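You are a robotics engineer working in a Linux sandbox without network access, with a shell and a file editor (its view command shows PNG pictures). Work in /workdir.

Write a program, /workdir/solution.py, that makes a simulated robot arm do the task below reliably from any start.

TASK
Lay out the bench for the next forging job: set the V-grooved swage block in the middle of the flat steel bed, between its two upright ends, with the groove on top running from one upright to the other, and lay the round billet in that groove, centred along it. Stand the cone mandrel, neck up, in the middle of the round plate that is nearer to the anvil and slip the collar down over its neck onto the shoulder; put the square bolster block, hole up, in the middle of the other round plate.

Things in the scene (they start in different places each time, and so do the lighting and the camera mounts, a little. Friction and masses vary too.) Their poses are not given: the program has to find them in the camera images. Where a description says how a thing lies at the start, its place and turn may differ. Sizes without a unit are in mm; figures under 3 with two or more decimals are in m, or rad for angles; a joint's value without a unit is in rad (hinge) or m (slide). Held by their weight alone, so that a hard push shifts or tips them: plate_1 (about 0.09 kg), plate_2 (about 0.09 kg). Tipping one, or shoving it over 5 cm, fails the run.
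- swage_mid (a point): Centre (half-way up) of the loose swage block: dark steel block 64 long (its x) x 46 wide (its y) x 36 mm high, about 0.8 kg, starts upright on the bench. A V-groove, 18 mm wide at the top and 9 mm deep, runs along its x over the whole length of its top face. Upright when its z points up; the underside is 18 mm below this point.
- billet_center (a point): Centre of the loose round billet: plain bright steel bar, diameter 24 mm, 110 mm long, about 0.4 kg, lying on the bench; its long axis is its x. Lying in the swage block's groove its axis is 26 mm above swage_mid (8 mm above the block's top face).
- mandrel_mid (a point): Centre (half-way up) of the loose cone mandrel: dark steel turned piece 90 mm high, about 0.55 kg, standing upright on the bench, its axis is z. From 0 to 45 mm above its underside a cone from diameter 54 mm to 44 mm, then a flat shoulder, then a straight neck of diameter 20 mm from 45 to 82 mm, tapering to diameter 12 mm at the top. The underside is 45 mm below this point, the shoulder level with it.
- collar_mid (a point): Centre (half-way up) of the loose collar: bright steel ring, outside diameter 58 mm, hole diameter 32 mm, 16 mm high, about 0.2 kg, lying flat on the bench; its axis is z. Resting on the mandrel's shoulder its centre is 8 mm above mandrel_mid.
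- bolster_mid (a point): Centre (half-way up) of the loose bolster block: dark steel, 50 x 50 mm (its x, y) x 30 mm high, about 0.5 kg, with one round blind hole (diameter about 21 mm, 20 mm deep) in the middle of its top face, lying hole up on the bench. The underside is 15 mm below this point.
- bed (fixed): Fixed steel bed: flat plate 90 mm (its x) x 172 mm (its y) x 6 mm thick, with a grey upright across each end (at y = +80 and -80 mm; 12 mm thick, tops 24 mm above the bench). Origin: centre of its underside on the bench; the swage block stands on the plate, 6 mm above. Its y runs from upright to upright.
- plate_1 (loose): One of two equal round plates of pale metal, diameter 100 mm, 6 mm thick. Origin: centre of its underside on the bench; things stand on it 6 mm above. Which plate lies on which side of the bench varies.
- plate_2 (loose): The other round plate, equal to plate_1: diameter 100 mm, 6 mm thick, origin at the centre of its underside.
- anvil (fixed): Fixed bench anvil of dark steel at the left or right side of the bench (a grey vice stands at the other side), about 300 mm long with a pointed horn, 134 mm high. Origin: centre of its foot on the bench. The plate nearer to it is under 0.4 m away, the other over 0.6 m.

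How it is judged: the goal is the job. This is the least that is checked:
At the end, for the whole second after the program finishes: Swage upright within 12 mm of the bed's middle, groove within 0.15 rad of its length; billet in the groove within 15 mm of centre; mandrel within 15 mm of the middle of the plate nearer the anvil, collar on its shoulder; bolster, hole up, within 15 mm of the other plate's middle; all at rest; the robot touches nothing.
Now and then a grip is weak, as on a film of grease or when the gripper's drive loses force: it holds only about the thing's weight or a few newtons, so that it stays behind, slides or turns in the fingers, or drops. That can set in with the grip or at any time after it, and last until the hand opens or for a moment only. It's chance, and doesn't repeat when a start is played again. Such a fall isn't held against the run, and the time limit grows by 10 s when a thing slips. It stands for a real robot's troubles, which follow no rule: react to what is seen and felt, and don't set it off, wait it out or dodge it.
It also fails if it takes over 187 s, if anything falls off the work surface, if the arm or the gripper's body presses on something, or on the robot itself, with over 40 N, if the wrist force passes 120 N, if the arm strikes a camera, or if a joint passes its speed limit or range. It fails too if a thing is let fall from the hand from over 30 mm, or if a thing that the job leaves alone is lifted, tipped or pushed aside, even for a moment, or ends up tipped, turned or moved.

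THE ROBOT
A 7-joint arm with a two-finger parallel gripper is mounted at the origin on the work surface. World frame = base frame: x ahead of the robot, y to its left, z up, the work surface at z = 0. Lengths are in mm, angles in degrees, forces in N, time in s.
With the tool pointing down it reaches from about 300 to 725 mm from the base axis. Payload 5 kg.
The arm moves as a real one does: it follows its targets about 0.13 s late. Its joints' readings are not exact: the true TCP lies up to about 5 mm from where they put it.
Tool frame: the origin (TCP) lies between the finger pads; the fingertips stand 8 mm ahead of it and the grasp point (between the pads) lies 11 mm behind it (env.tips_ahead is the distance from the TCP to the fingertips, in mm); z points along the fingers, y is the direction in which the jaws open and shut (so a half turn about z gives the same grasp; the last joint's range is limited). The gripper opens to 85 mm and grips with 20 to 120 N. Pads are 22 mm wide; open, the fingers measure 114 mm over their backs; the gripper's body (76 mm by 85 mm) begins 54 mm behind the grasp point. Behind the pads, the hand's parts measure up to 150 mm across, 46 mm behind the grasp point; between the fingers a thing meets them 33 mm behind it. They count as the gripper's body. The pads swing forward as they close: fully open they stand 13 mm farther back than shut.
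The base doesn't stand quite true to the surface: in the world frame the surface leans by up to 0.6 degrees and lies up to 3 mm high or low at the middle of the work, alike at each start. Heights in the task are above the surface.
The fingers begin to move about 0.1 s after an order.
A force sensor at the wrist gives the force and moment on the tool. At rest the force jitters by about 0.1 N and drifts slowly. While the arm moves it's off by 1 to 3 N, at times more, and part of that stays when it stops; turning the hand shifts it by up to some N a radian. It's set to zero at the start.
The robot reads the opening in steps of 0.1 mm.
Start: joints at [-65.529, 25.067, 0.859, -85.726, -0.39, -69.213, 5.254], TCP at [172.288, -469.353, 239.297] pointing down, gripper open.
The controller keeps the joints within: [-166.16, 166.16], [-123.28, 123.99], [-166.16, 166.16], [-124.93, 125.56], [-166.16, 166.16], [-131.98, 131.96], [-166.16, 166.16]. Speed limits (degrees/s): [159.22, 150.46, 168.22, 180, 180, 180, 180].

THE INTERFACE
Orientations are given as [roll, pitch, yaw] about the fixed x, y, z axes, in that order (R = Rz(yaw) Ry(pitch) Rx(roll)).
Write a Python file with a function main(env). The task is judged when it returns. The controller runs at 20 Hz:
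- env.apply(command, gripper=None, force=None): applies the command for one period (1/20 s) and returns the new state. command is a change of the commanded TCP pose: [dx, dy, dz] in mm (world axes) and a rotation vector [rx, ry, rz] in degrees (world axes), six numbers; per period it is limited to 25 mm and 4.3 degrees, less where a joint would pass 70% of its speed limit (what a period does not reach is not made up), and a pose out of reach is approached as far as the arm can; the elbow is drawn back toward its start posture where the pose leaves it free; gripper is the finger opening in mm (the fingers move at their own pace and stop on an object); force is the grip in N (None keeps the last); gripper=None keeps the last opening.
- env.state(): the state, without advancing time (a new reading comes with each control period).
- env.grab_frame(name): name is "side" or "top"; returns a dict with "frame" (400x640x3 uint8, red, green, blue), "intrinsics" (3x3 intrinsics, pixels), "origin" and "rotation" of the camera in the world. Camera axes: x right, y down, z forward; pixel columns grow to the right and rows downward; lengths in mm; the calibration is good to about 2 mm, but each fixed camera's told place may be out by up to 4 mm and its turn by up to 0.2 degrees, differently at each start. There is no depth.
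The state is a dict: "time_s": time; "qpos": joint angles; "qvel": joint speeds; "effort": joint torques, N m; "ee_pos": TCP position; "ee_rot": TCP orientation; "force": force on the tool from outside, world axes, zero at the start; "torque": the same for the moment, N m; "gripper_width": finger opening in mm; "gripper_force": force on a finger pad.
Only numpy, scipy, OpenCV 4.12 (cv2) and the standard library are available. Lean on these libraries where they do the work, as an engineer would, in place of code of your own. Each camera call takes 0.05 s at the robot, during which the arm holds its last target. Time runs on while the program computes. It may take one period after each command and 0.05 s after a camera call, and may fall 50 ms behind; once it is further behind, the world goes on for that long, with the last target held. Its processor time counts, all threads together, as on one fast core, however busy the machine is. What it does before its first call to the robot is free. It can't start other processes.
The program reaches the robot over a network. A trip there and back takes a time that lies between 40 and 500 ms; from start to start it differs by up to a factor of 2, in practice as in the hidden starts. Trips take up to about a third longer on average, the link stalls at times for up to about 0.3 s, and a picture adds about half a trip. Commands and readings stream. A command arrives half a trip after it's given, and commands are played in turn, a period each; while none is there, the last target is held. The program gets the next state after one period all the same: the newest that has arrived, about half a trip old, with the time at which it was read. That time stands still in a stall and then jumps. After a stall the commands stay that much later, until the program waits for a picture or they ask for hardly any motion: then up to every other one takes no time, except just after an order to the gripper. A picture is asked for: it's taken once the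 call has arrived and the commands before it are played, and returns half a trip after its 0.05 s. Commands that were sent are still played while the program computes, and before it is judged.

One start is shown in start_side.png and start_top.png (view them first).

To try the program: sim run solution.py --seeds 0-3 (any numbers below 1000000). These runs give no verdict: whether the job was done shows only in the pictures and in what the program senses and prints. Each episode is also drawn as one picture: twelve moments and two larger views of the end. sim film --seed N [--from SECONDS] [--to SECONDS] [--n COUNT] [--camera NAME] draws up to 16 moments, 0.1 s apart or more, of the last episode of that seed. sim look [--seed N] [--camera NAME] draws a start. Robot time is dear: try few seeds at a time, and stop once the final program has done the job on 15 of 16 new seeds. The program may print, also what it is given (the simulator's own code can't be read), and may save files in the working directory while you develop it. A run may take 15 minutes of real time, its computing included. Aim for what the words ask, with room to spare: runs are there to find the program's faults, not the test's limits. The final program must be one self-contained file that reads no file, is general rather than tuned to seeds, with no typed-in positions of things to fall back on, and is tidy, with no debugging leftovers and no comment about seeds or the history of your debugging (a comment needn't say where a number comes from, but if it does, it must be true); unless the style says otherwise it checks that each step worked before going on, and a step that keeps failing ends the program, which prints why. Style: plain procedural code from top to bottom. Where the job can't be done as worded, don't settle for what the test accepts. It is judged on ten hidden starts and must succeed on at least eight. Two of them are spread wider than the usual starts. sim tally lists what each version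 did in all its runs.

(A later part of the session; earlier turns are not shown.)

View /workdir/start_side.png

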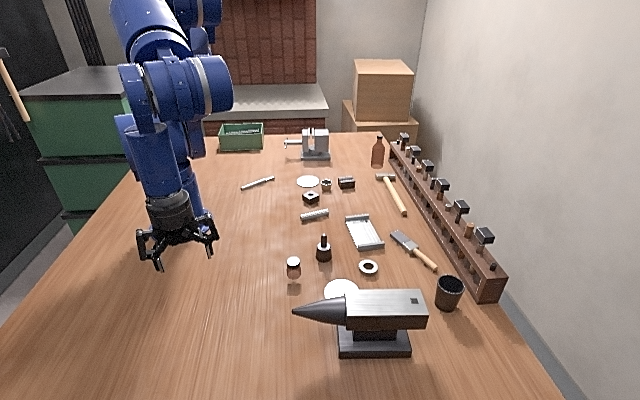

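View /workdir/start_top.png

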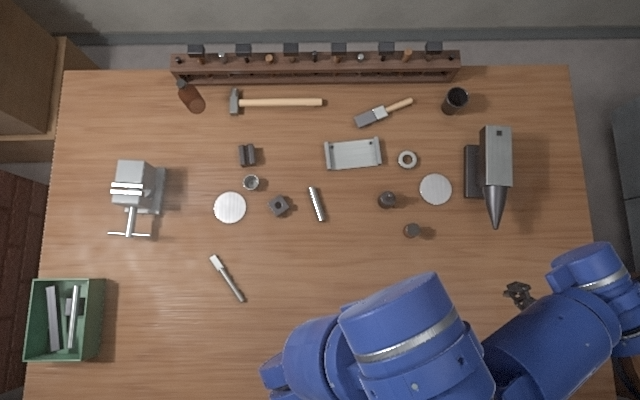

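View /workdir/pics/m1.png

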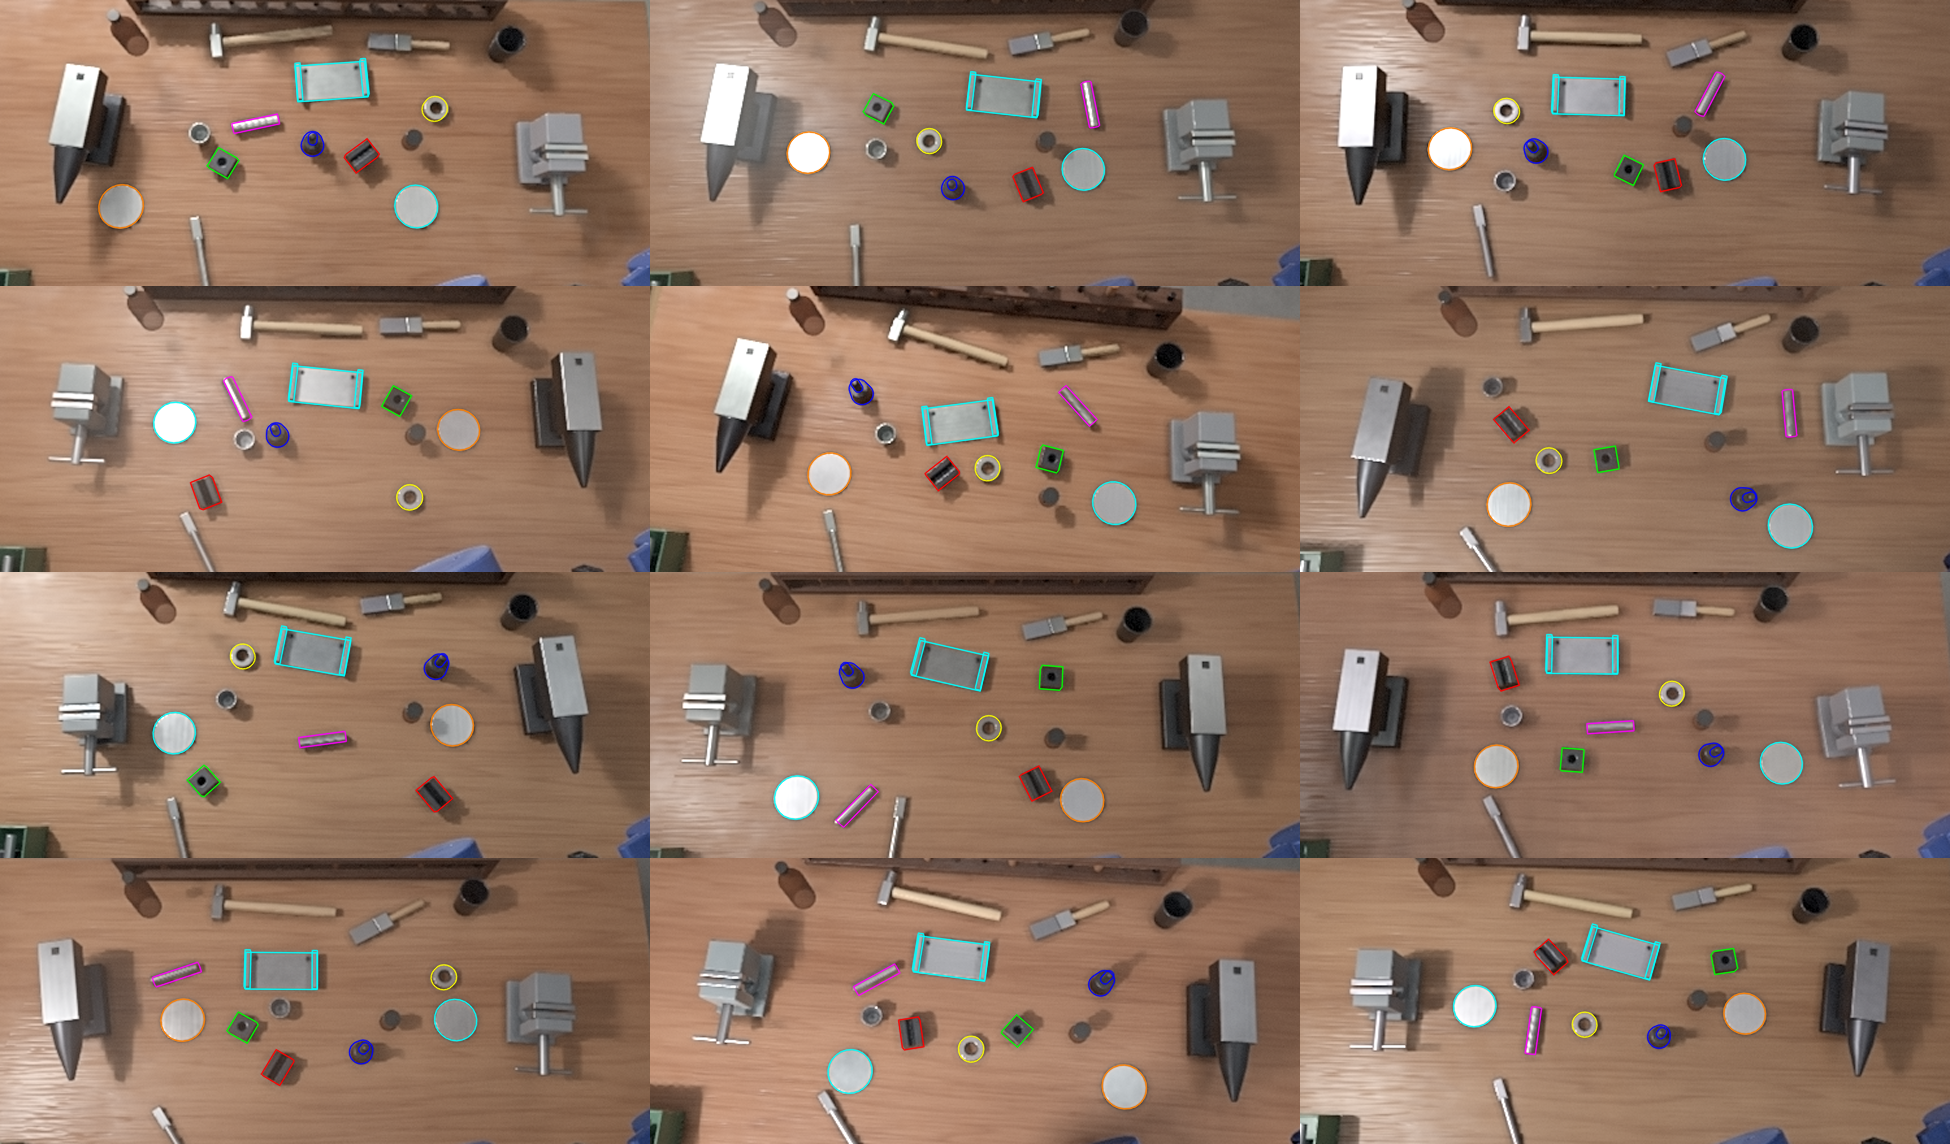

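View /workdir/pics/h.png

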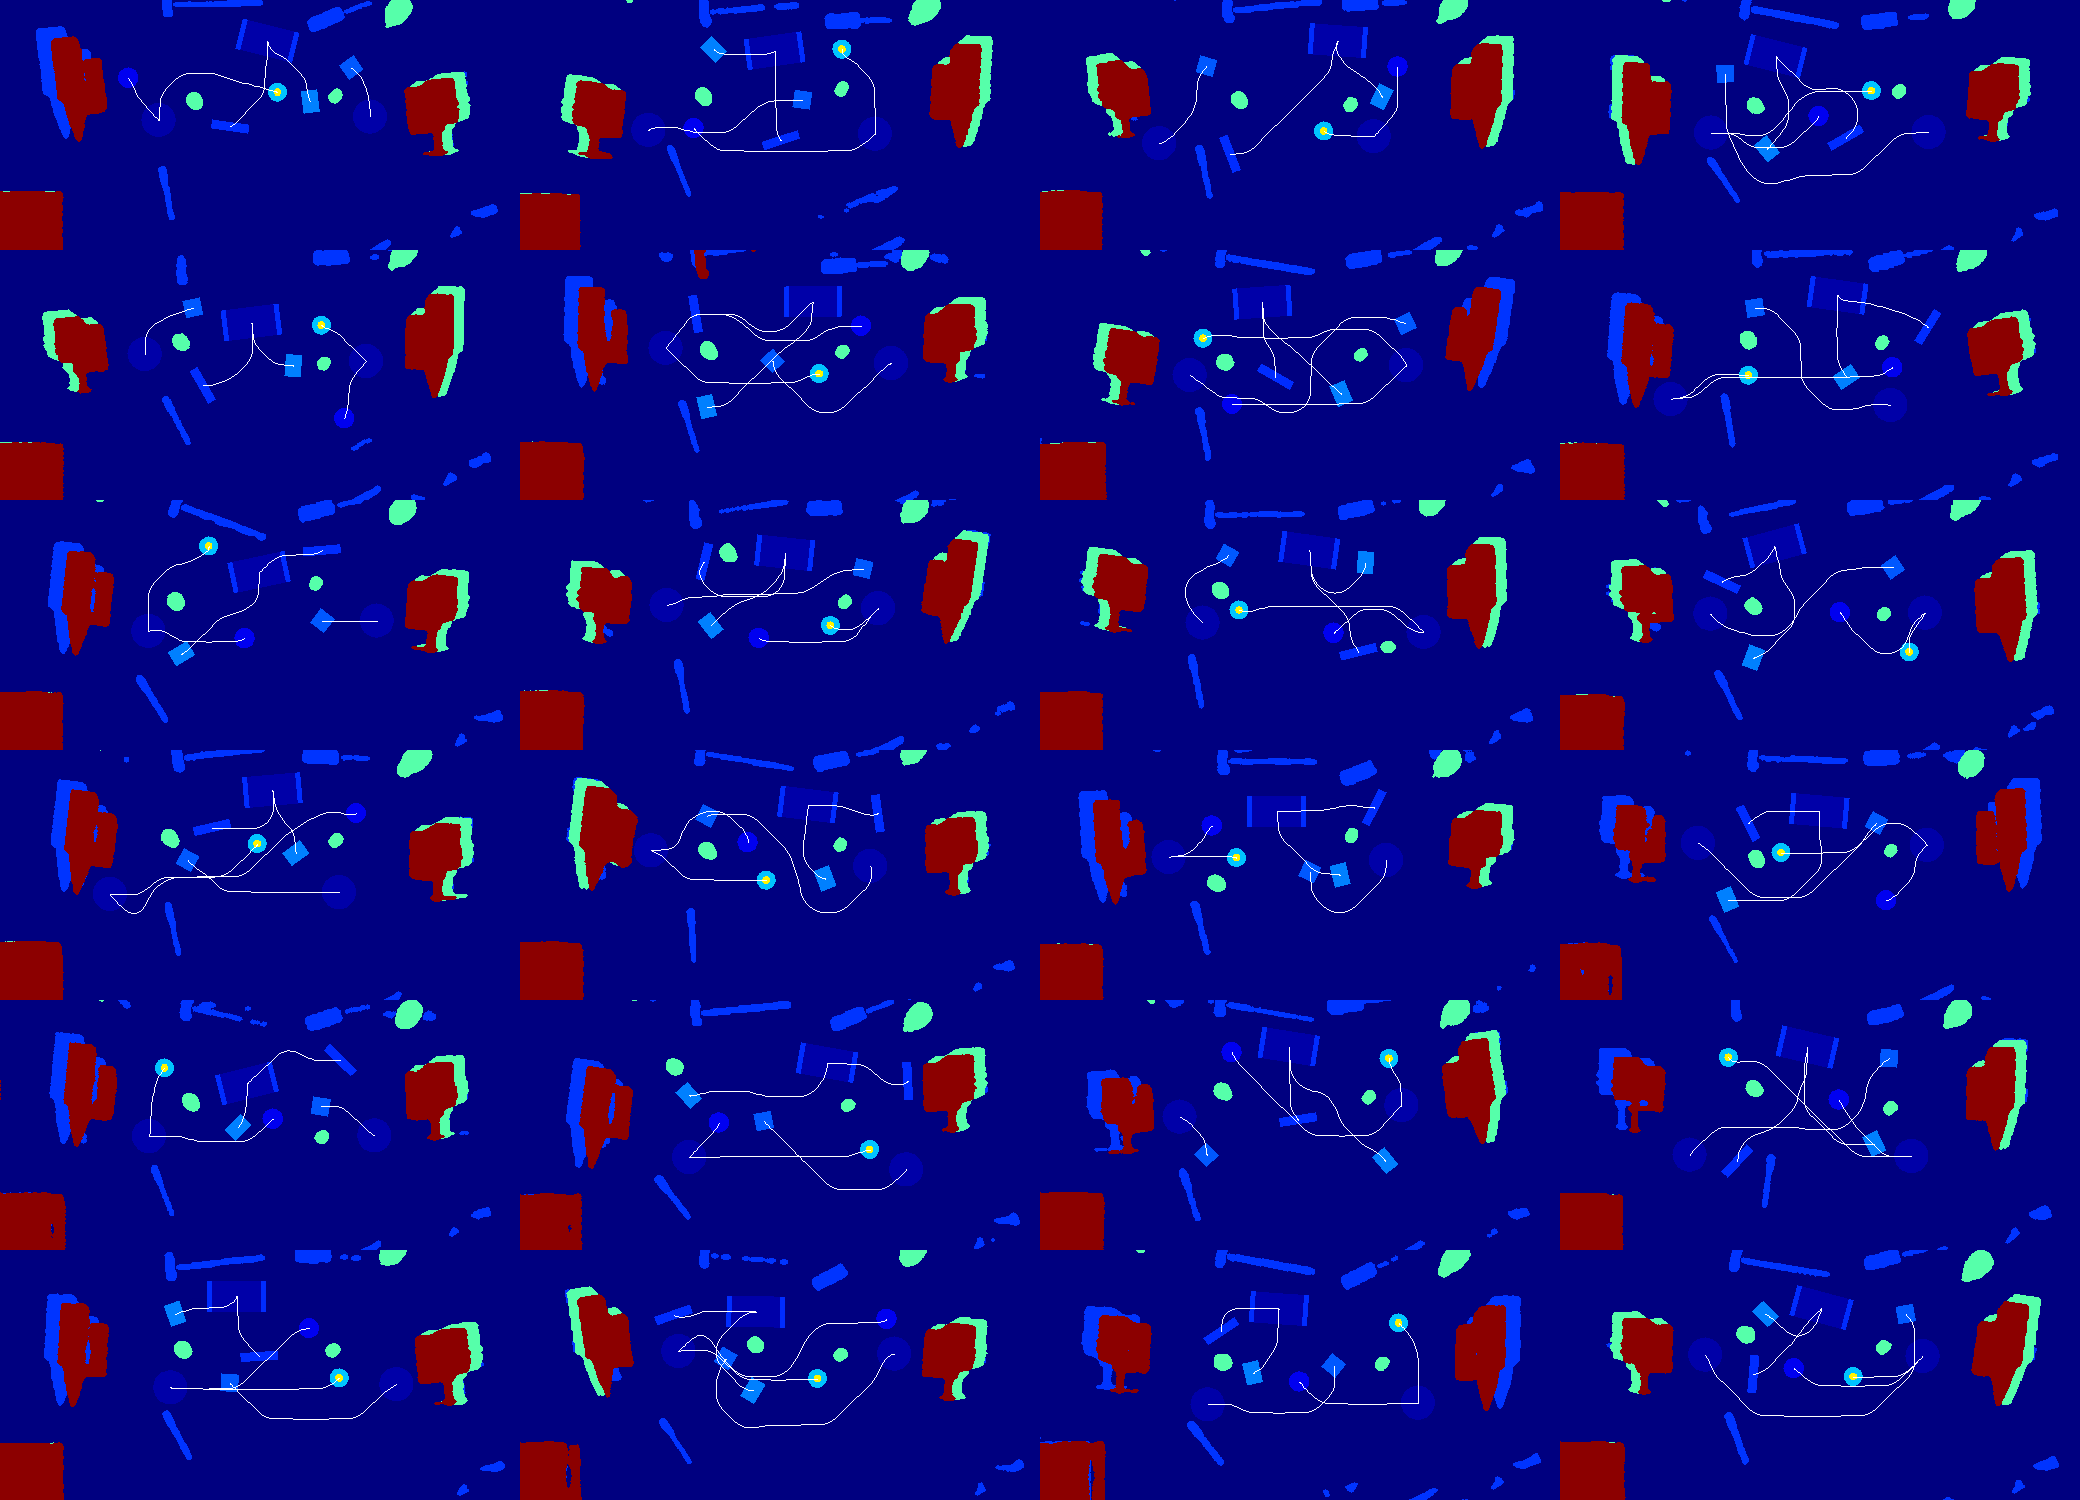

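```bash
cd /workdir; cat > mk.py <<'E'
import sys
s=open('solution.py').read()
s+='''

_main=main
def main(env):
    import pickle,types
    rec=dict(frames=[],states=[])
    class E:
        tips_ahead=env.tips_ahead
        def state(s): return env.state()
        def apply(s,c,g=None,f=None):
'''+(open(sys.argv[1]).read() if len(sys.argv)>1 else '')+'''
            st=env.apply(c,g,f); rec['states'].append((c,g,st)); return st
        def grab_frame(s,n):
            f=env.grab_frame(n); rec['frames'].append((n,f)); return f
    try: _main(E())
    finally:
        key="%d"%(abs(rec['frames'][0][1]['origin'][0])*1e4)
        pickle.dump(rec,open("/workdir/data/r_%s.pkl"%key,"wb")); print("KEY",key)
'''
open('dev.py','w').write(s)
E
cat > run.sh <<'E'
python3 mk.py $2; sim run dev.py --seeds $1 > run.log; python3 - <<'P'
import re,os
t=open('run.log').read()
for s,k in re.findall(r'seed (\d+):.*?KEY (\d+)',t,re.S): os.rename(f'data/r_{k}.pkl',f'data/run{s}.pkl')
P
cat run.log >> all.log
E
bash run.sh 0-1; cat run.log
```

```text
seed 0: ran (109.32 s, 3.29 s of it while the program computed)
  peaks (forces smoothed over 0.04 s; joint_speed as a share of its limit): {'wrist_N': 38.45, 'joint_speed': 0.39}
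  printed:
    1.8 {'start': [636.0, -275.5, 0.0, 35.0], 'goal': [489.0, -331.5, 6.0, 0.0], 'opening': 80, 'pick_yaw': -55.0, 'place_yaw': -55.0, 'room': 33.6}
      touch 6.7 expected 0.0 +- 3.5 [ 636. -276.]
      held 49.3 37.50817195526906 [-2.2  0.3 -4.2]
      route z [20.0, 20.0, 20.0, 20.0, 24.0, 24.0, 24.0, 24.0]
      weight 3.9
      contact 1.0 doubt 1.3 [-2.5  5.2 25.3]
    bolster [(1.99, [492.0, -328.0, 6.0, 36.0]), (1.29, [491.5, -326.0, 6.0, 11.0]), (0.5, [264.0, -351.0, 0.0, 20.0]), (0.36, [124.5, -382.0, 0.0, 34.0]), (-0.14, [640.5, -281.5, 0.0, 24.0])]
      offset obs -4.7 exp 0.0 +- 4.3
      offset obs 0.7 exp -0.0 +- 0.8
    bolster: set down; seen 5.0 mm from its place
    18.5 {'start': [534.0, -152.5, 0.0, 7.0], 'goal': [716.5, -23.5, 6.0, 256.0], 'opening': 85, 'pick_yaw': -83.0, 'place_yaw': -14.0, 'room': 32.8}
      touch 4.6 expected 4.9 +- 1.0 [ 531. -155.]
      held 63.4 36.986695158993825 [-2.7  0.9 21.6]
      route z [73.0, 73.0, 67.0, 58.0, 42.0, 42.0, 42.0, 32.0, 24.0, 24.0]
    swage [(1.73, [530.0, -153.0, 0.0, 6.0]), (1.73, [530.0, -153.0, 0.0, 6.0]), (0.88, [213.5, -592.5, 0.0, 87.0]), (0.29, [118.5, -369.5, 0.0, 125.0]), (-0.06, [724.0, -20.0, 6.0, 252.0])]
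    swage: it slipped out as it was lifted; seen 227.1 mm from its place
    33.5 {'start': [530.0, -153.0, 0.0, 6.0], 'goal': [716.5, -23.5, 6.0, 256.0], 'opening': 85, 'pick_yaw': -84.0, 'place_yaw': -14.0, 'room': 32.7}
      held 63.6 32.27122724521905 [ 1.3  3.6 26.8]
      route z [73.0, 73.0, 66.0, 58.0, 42.0, 42.0, 42.0, 32.0, 24.0, 24.0]
      weight 7.2
      contact 1.1 doubt 1.8 [-11.1  -0.1  11.2]
    swage [(1.81, [716.5, -23.5, 6.0, 256.0]), (1.76, [717.5, -22.5, 6.0, 79.0]), (0.69, [285.0, -337.0, 0.0, 110.0]), (0.58, [87.0, -532.5, 0.0, 122.0]), (-0.14, [531.5, -147.5, 0.0, -3.0])]
      offset obs -2.8 exp -2.7 +- 3.1
      offset obs -4.5 exp -4.7 +- 1.8
    swage: set down; seen 0.0 mm from its place
    51.1 {'start': [562.0, -54.0, 0.0, 0.0], 'goal': [479.0, 303.0, 6.0, 0.0], 'opening': 50, 'pick_yaw': -90.0, 'place_yaw': -90.0, 'room': 50.0}
      held 18.8 37.67422107834136 [-5.   2.8 27.4]
      route z [20.0, 20.0, 20.0, 20.0, 20.0, 20.0, 20.0, 20.0, 20.0, 20.0, 20.0, 20.0, 24.0, 24.0, 24.0, 24.0]
      weight 4.9
      contact -0.4 doubt 1.7 [ 1.3 -2.2 10.8]
    mandrel [(1.98, [479.5, 299.0, 6.0, 0.0]), (1.98, [479.5, 299.0, 6.0, 0.0]), (0.17, [292.0, -767.5, 0.0, 0.0]), (0.12, [83.5, -318.0, 0.0, 0.0]), (-0.15, [570.5, -49.0, 0.0, 0.0])]
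      offset obs -2.7 exp -2.5 +- 2.8
      offset obs -4.8 exp -0.4 +- 1.7
    mandrel: set down; seen 3.5 mm from its place
    68.2 {'start': [459.0, 88.0, 0.0, 82.0], 'goal': [716.5, -23.5, 38.0, 256.0], 'opening': 54, 'pick_yaw': -98.0, 'place_yaw': -104.0, 'room': 50.0}
      touch 1.5 expected 1.7 +- 1.4 [457.  87.]
      held 22.5 34.674131870269775 [ 4.  -1.9 -4.1]
      route z [20.0, 20.0, 20.0, 20.0, 20.0, 20.0, 20.0, 44.0, 60.0, 60.0, 60.0]
      weight 3.6
      contact 0.1 doubt 1.4 [ 1.2 -1.1  8.8]
    billet [(1.01, [241.5, -726.0, 0.0, 176.0]), (0.93, [717.5, -26.0, 38.0, 257.0]), (0.04, [105.0, -336.0, 0.0, 112.0]), (-0.13, [205.5, -730.5, 0.0, 29.0]), (-0.2, [465.0, 82.0, 0.0, 93.0])]
      offset obs 289.3 exp -0.2 +- 3.2
      offset obs -794.9 exp 7.2 +- 2.4
    billet: set down; seen 850.1 mm from its place
    87.6 {'start': [605.5, 394.0, 0.0, 0.0], 'goal': [479.5, 299.0, 51.0, 0.0], 'opening': 85, 'pick_yaw': -75.0, 'place_yaw': -75.0, 'room': 21.9}
      touch 1.0 expected -1.0 +- 2.1 [603. 396.]
      held 57.1 37.628454342484474 [ 0.9 -0.4 -1.8]
      route z [20.0, 20.0, 20.0, 30.0, 55.0, 102.0, 114.0, 114.0, 114.0]
      weight 1.8
      contact 0.4 doubt 0.4 [-0.2  1.4  8.7]
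    collar [(1.55, [480.0, 295.5, 51.0, 0.0]), (1.48, [486.5, 308.0, 6.0, 0.0]), (0.9, [204.0, -601.0, 0.0, 0.0]), (0.46, [85.0, -558.5, 0.0, 0.0]), (0.16, [612.5, 391.0, 0.0, 0.0])]
    billet [(0.82, [127.0, -340.5, 0.0, 119.0]), (0.72, [244.5, -732.5, 0.0, 187.0]), (0.62, [716.5, -25.0, 38.0, 260.0]), (0.44, [104.5, -556.5, 0.0, 122.0]), (0.37, [243.0, -383.0, 0.0, 25.0])]
    Stopped: the billet is no longer to be seen upright.
    KEY 2762176
seed 1: stopped at 102.84 s: the force at the wrist passed 120 N (102.84 s, 3.32 s of it while the program computed)
  peaks (forces smoothed over 0.04 s; joint_speed as a share of its limit): {'wrist_N': 122.14, 'joint_speed': 0.38}
  printed:
    2.6 {'start': [539.5, -68.5, 0.0, 82.0], 'goal': [449.0, 393.5, 6.0, 0.0], 'opening': 80, 'pick_yaw': -98.0, 'place_yaw': -98.0, 'room': 29.8}
      touch 3.9 expected 0.0 +- 2.6 [540. -68.]
      held 49.7 34.81415128335357 [-2.1 -0.5 26.6]
      route z [20.0, 20.0, 20.0, 20.0, 20.0, 20.0, 20.0, 20.0, 20.0, 34.0, 36.0, 35.0, 34.0, 25.0, 24.0, 24.0, 24.0]
      weight 4.4
      contact -0.4 doubt 3.7 [-5.2 -1.  10.1]
    bolster [(1.76, [442.5, 391.0, 6.0, 82.0]), (1.76, [442.5, 391.5, 6.0, -8.0]), (0.75, [265.5, -346.0, 0.0, 20.0]), (0.17, [83.5, -431.0, 0.0, 51.0]), (-0.13, [545.0, -63.5, 0.0, 76.0])]
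      offset obs 6.3 exp 0.0 +- 4.5
      offset obs -3.6 exp -0.0 +- 2.3
    bolster: set down; seen 6.8 mm from its place
    25.1 {'start': [691.0, 197.5, 0.0, 45.0], 'goal': [686.5, 15.0, 6.0, 98.0], 'opening': 76, 'pick_yaw': 45.0, 'place_yaw': 98.0, 'room': 46.5}
      touch 3.1 expected 3.3 +- 2.5 [696. 198.]
      held 45.5 37.07052603363991 [0.7 9.4 1.3]
      route z [20.0, 20.0, 20.0, 31.0, 42.0, 42.0, 42.0, 24.0, 24.0]
      weight 6.9
      contact 1.5 doubt 0.8 [-6.9 10.5  2. ]
    swage [(1.88, [689.0, 16.0, 6.0, 98.0]), (1.88, [689.0, 16.0, 6.0, 98.0]), (1.35, [664.0, 12.0, 6.0, 100.0]), (0.16, [220.5, -708.5, 0.0, 117.0]), (-0.05, [697.5, 190.0, 0.0, 56.0])]
      offset obs -1.8 exp -4.5 +- 2.4
      offset obs -6.5 exp -4.3 +- 1.5
    swage: set down; seen 2.7 mm from its place
    46.0 {'start': [691.0, -187.0, 0.0, 0.0], 'goal': [438.5, -285.5, 6.0, 0.0], 'opening': 50, 'pick_yaw': -15.0, 'place_yaw': -15.0, 'room': 50.0}
      held 19.0 36.37542321870569 [ 3.   7.6 15.2]
      route z [20.0, 20.0, 20.0, 20.0, 20.0, 20.0, 20.0, 20.0, 24.0, 24.0, 24.0, 24.0]
      weight 5.3
      contact -1.3 doubt 1.4 [2.  7.6 8.6]
    mandrel [(1.76, [436.5, -282.0, 6.0, 0.0]), (1.74, [436.5, -282.5, 6.0, 0.0]), (0.68, [201.0, -581.5, 0.0, 0.0]), (-0.0, [76.5, -534.0, 0.0, 0.0]), (-0.05, [700.0, -180.5, 0.0, 0.0])]
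      offset obs -8.2 exp -5.4 +- 2.9
      offset obs 3.4 exp -0.2 +- 1.3
    mandrel: set down; seen 3.8 mm from its place
    60.6 {'start': [418.0, -4.0, 0.0, 108.0], 'goal': [689.0, 16.0, 38.0, 98.0], 'opening': 54, 'pick_yaw': -72.0, 'place_yaw': -82.0, 'room': 50.0}
      touch 2.0 expected 3.5 +- 1.1 [423. -11.]
      held 22.6 35.00639855861664 [-1.1  1.1  5.7]
      route z [20.0, 20.0, 20.0, 20.0, 20.0, 20.0, 20.0, 23.0, 60.0, 60.0, 60.0, 60.0]
      weight 3.8
      contact 0.1 doubt 0.9 [-4.9  0.3 10.7]
    billet [(1.93, [699.0, 19.5, 6.0, 98.0]), (1.46, [694.5, 19.5, 38.0, 97.0]), (0.46, [259.0, -308.0, 0.0, 109.0]), (-0.14, [163.5, -204.0, 0.0, 113.0]), (-0.21, [423.0, -8.5, 0.0, 100.0])]
      offset obs -7.6 exp 2.1 +- 0.9
      offset obs 1.0 exp -1.3 +- 1.3
    billet: set down; seen 7.6 mm from its place
    78.9 {'start': [454.5, 258.0, 0.0, 0.0], 'goal': [436.5, -282.0, 51.0, 0.0], 'opening': 85, 'pick_yaw': -45.0, 'place_yaw': -45.0, 'room': 30.1}
      touch 0.7 expected 0.8 +- 1.1 [460. 252.]
      held 56.2 35.56714145466685 [2.  2.5 7.3]
      route z [20.0, 20.0, 20.0, 20.0, 20.0, 20.0, 20.0, 20.0, 20.0, 20.0, 20.0, 20.0, 20.0, 20.0, 32.0, 75.0, 114.0, 114.0, 114.0]
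      weight 2.0
      contact 2.7 doubt 1.0 [ 3.4  5.2 27.5]
    collar [(1.44, [438.0, -280.0, 51.0, 0.0]), (1.35, [443.0, -293.0, 6.0, 0.0]), (0.66, [288.0, -345.5, 0.0, 0.0]), (0.27, [93.0, -449.0, 0.0, 0.0]), (0.11, [451.5, 265.5, 0.0, 0.0])]
    collar: set down; seen 3.8 mm from its place
    98.6 {'start': [699.0, 19.5, 6.0, 98.0], 'goal': [692.5, 15.5, 38.0, 97.0], 'opening': 54, 'pick_yaw': -82.0, 'place_yaw': -83.0, 'room': -17.8}
    KEY 2611459
seed 0 drawn, picture: /workdir/pics/film_28_0.png
seed 1 drawn, picture: /workdir/pics/film_28_1.png
2 run
```

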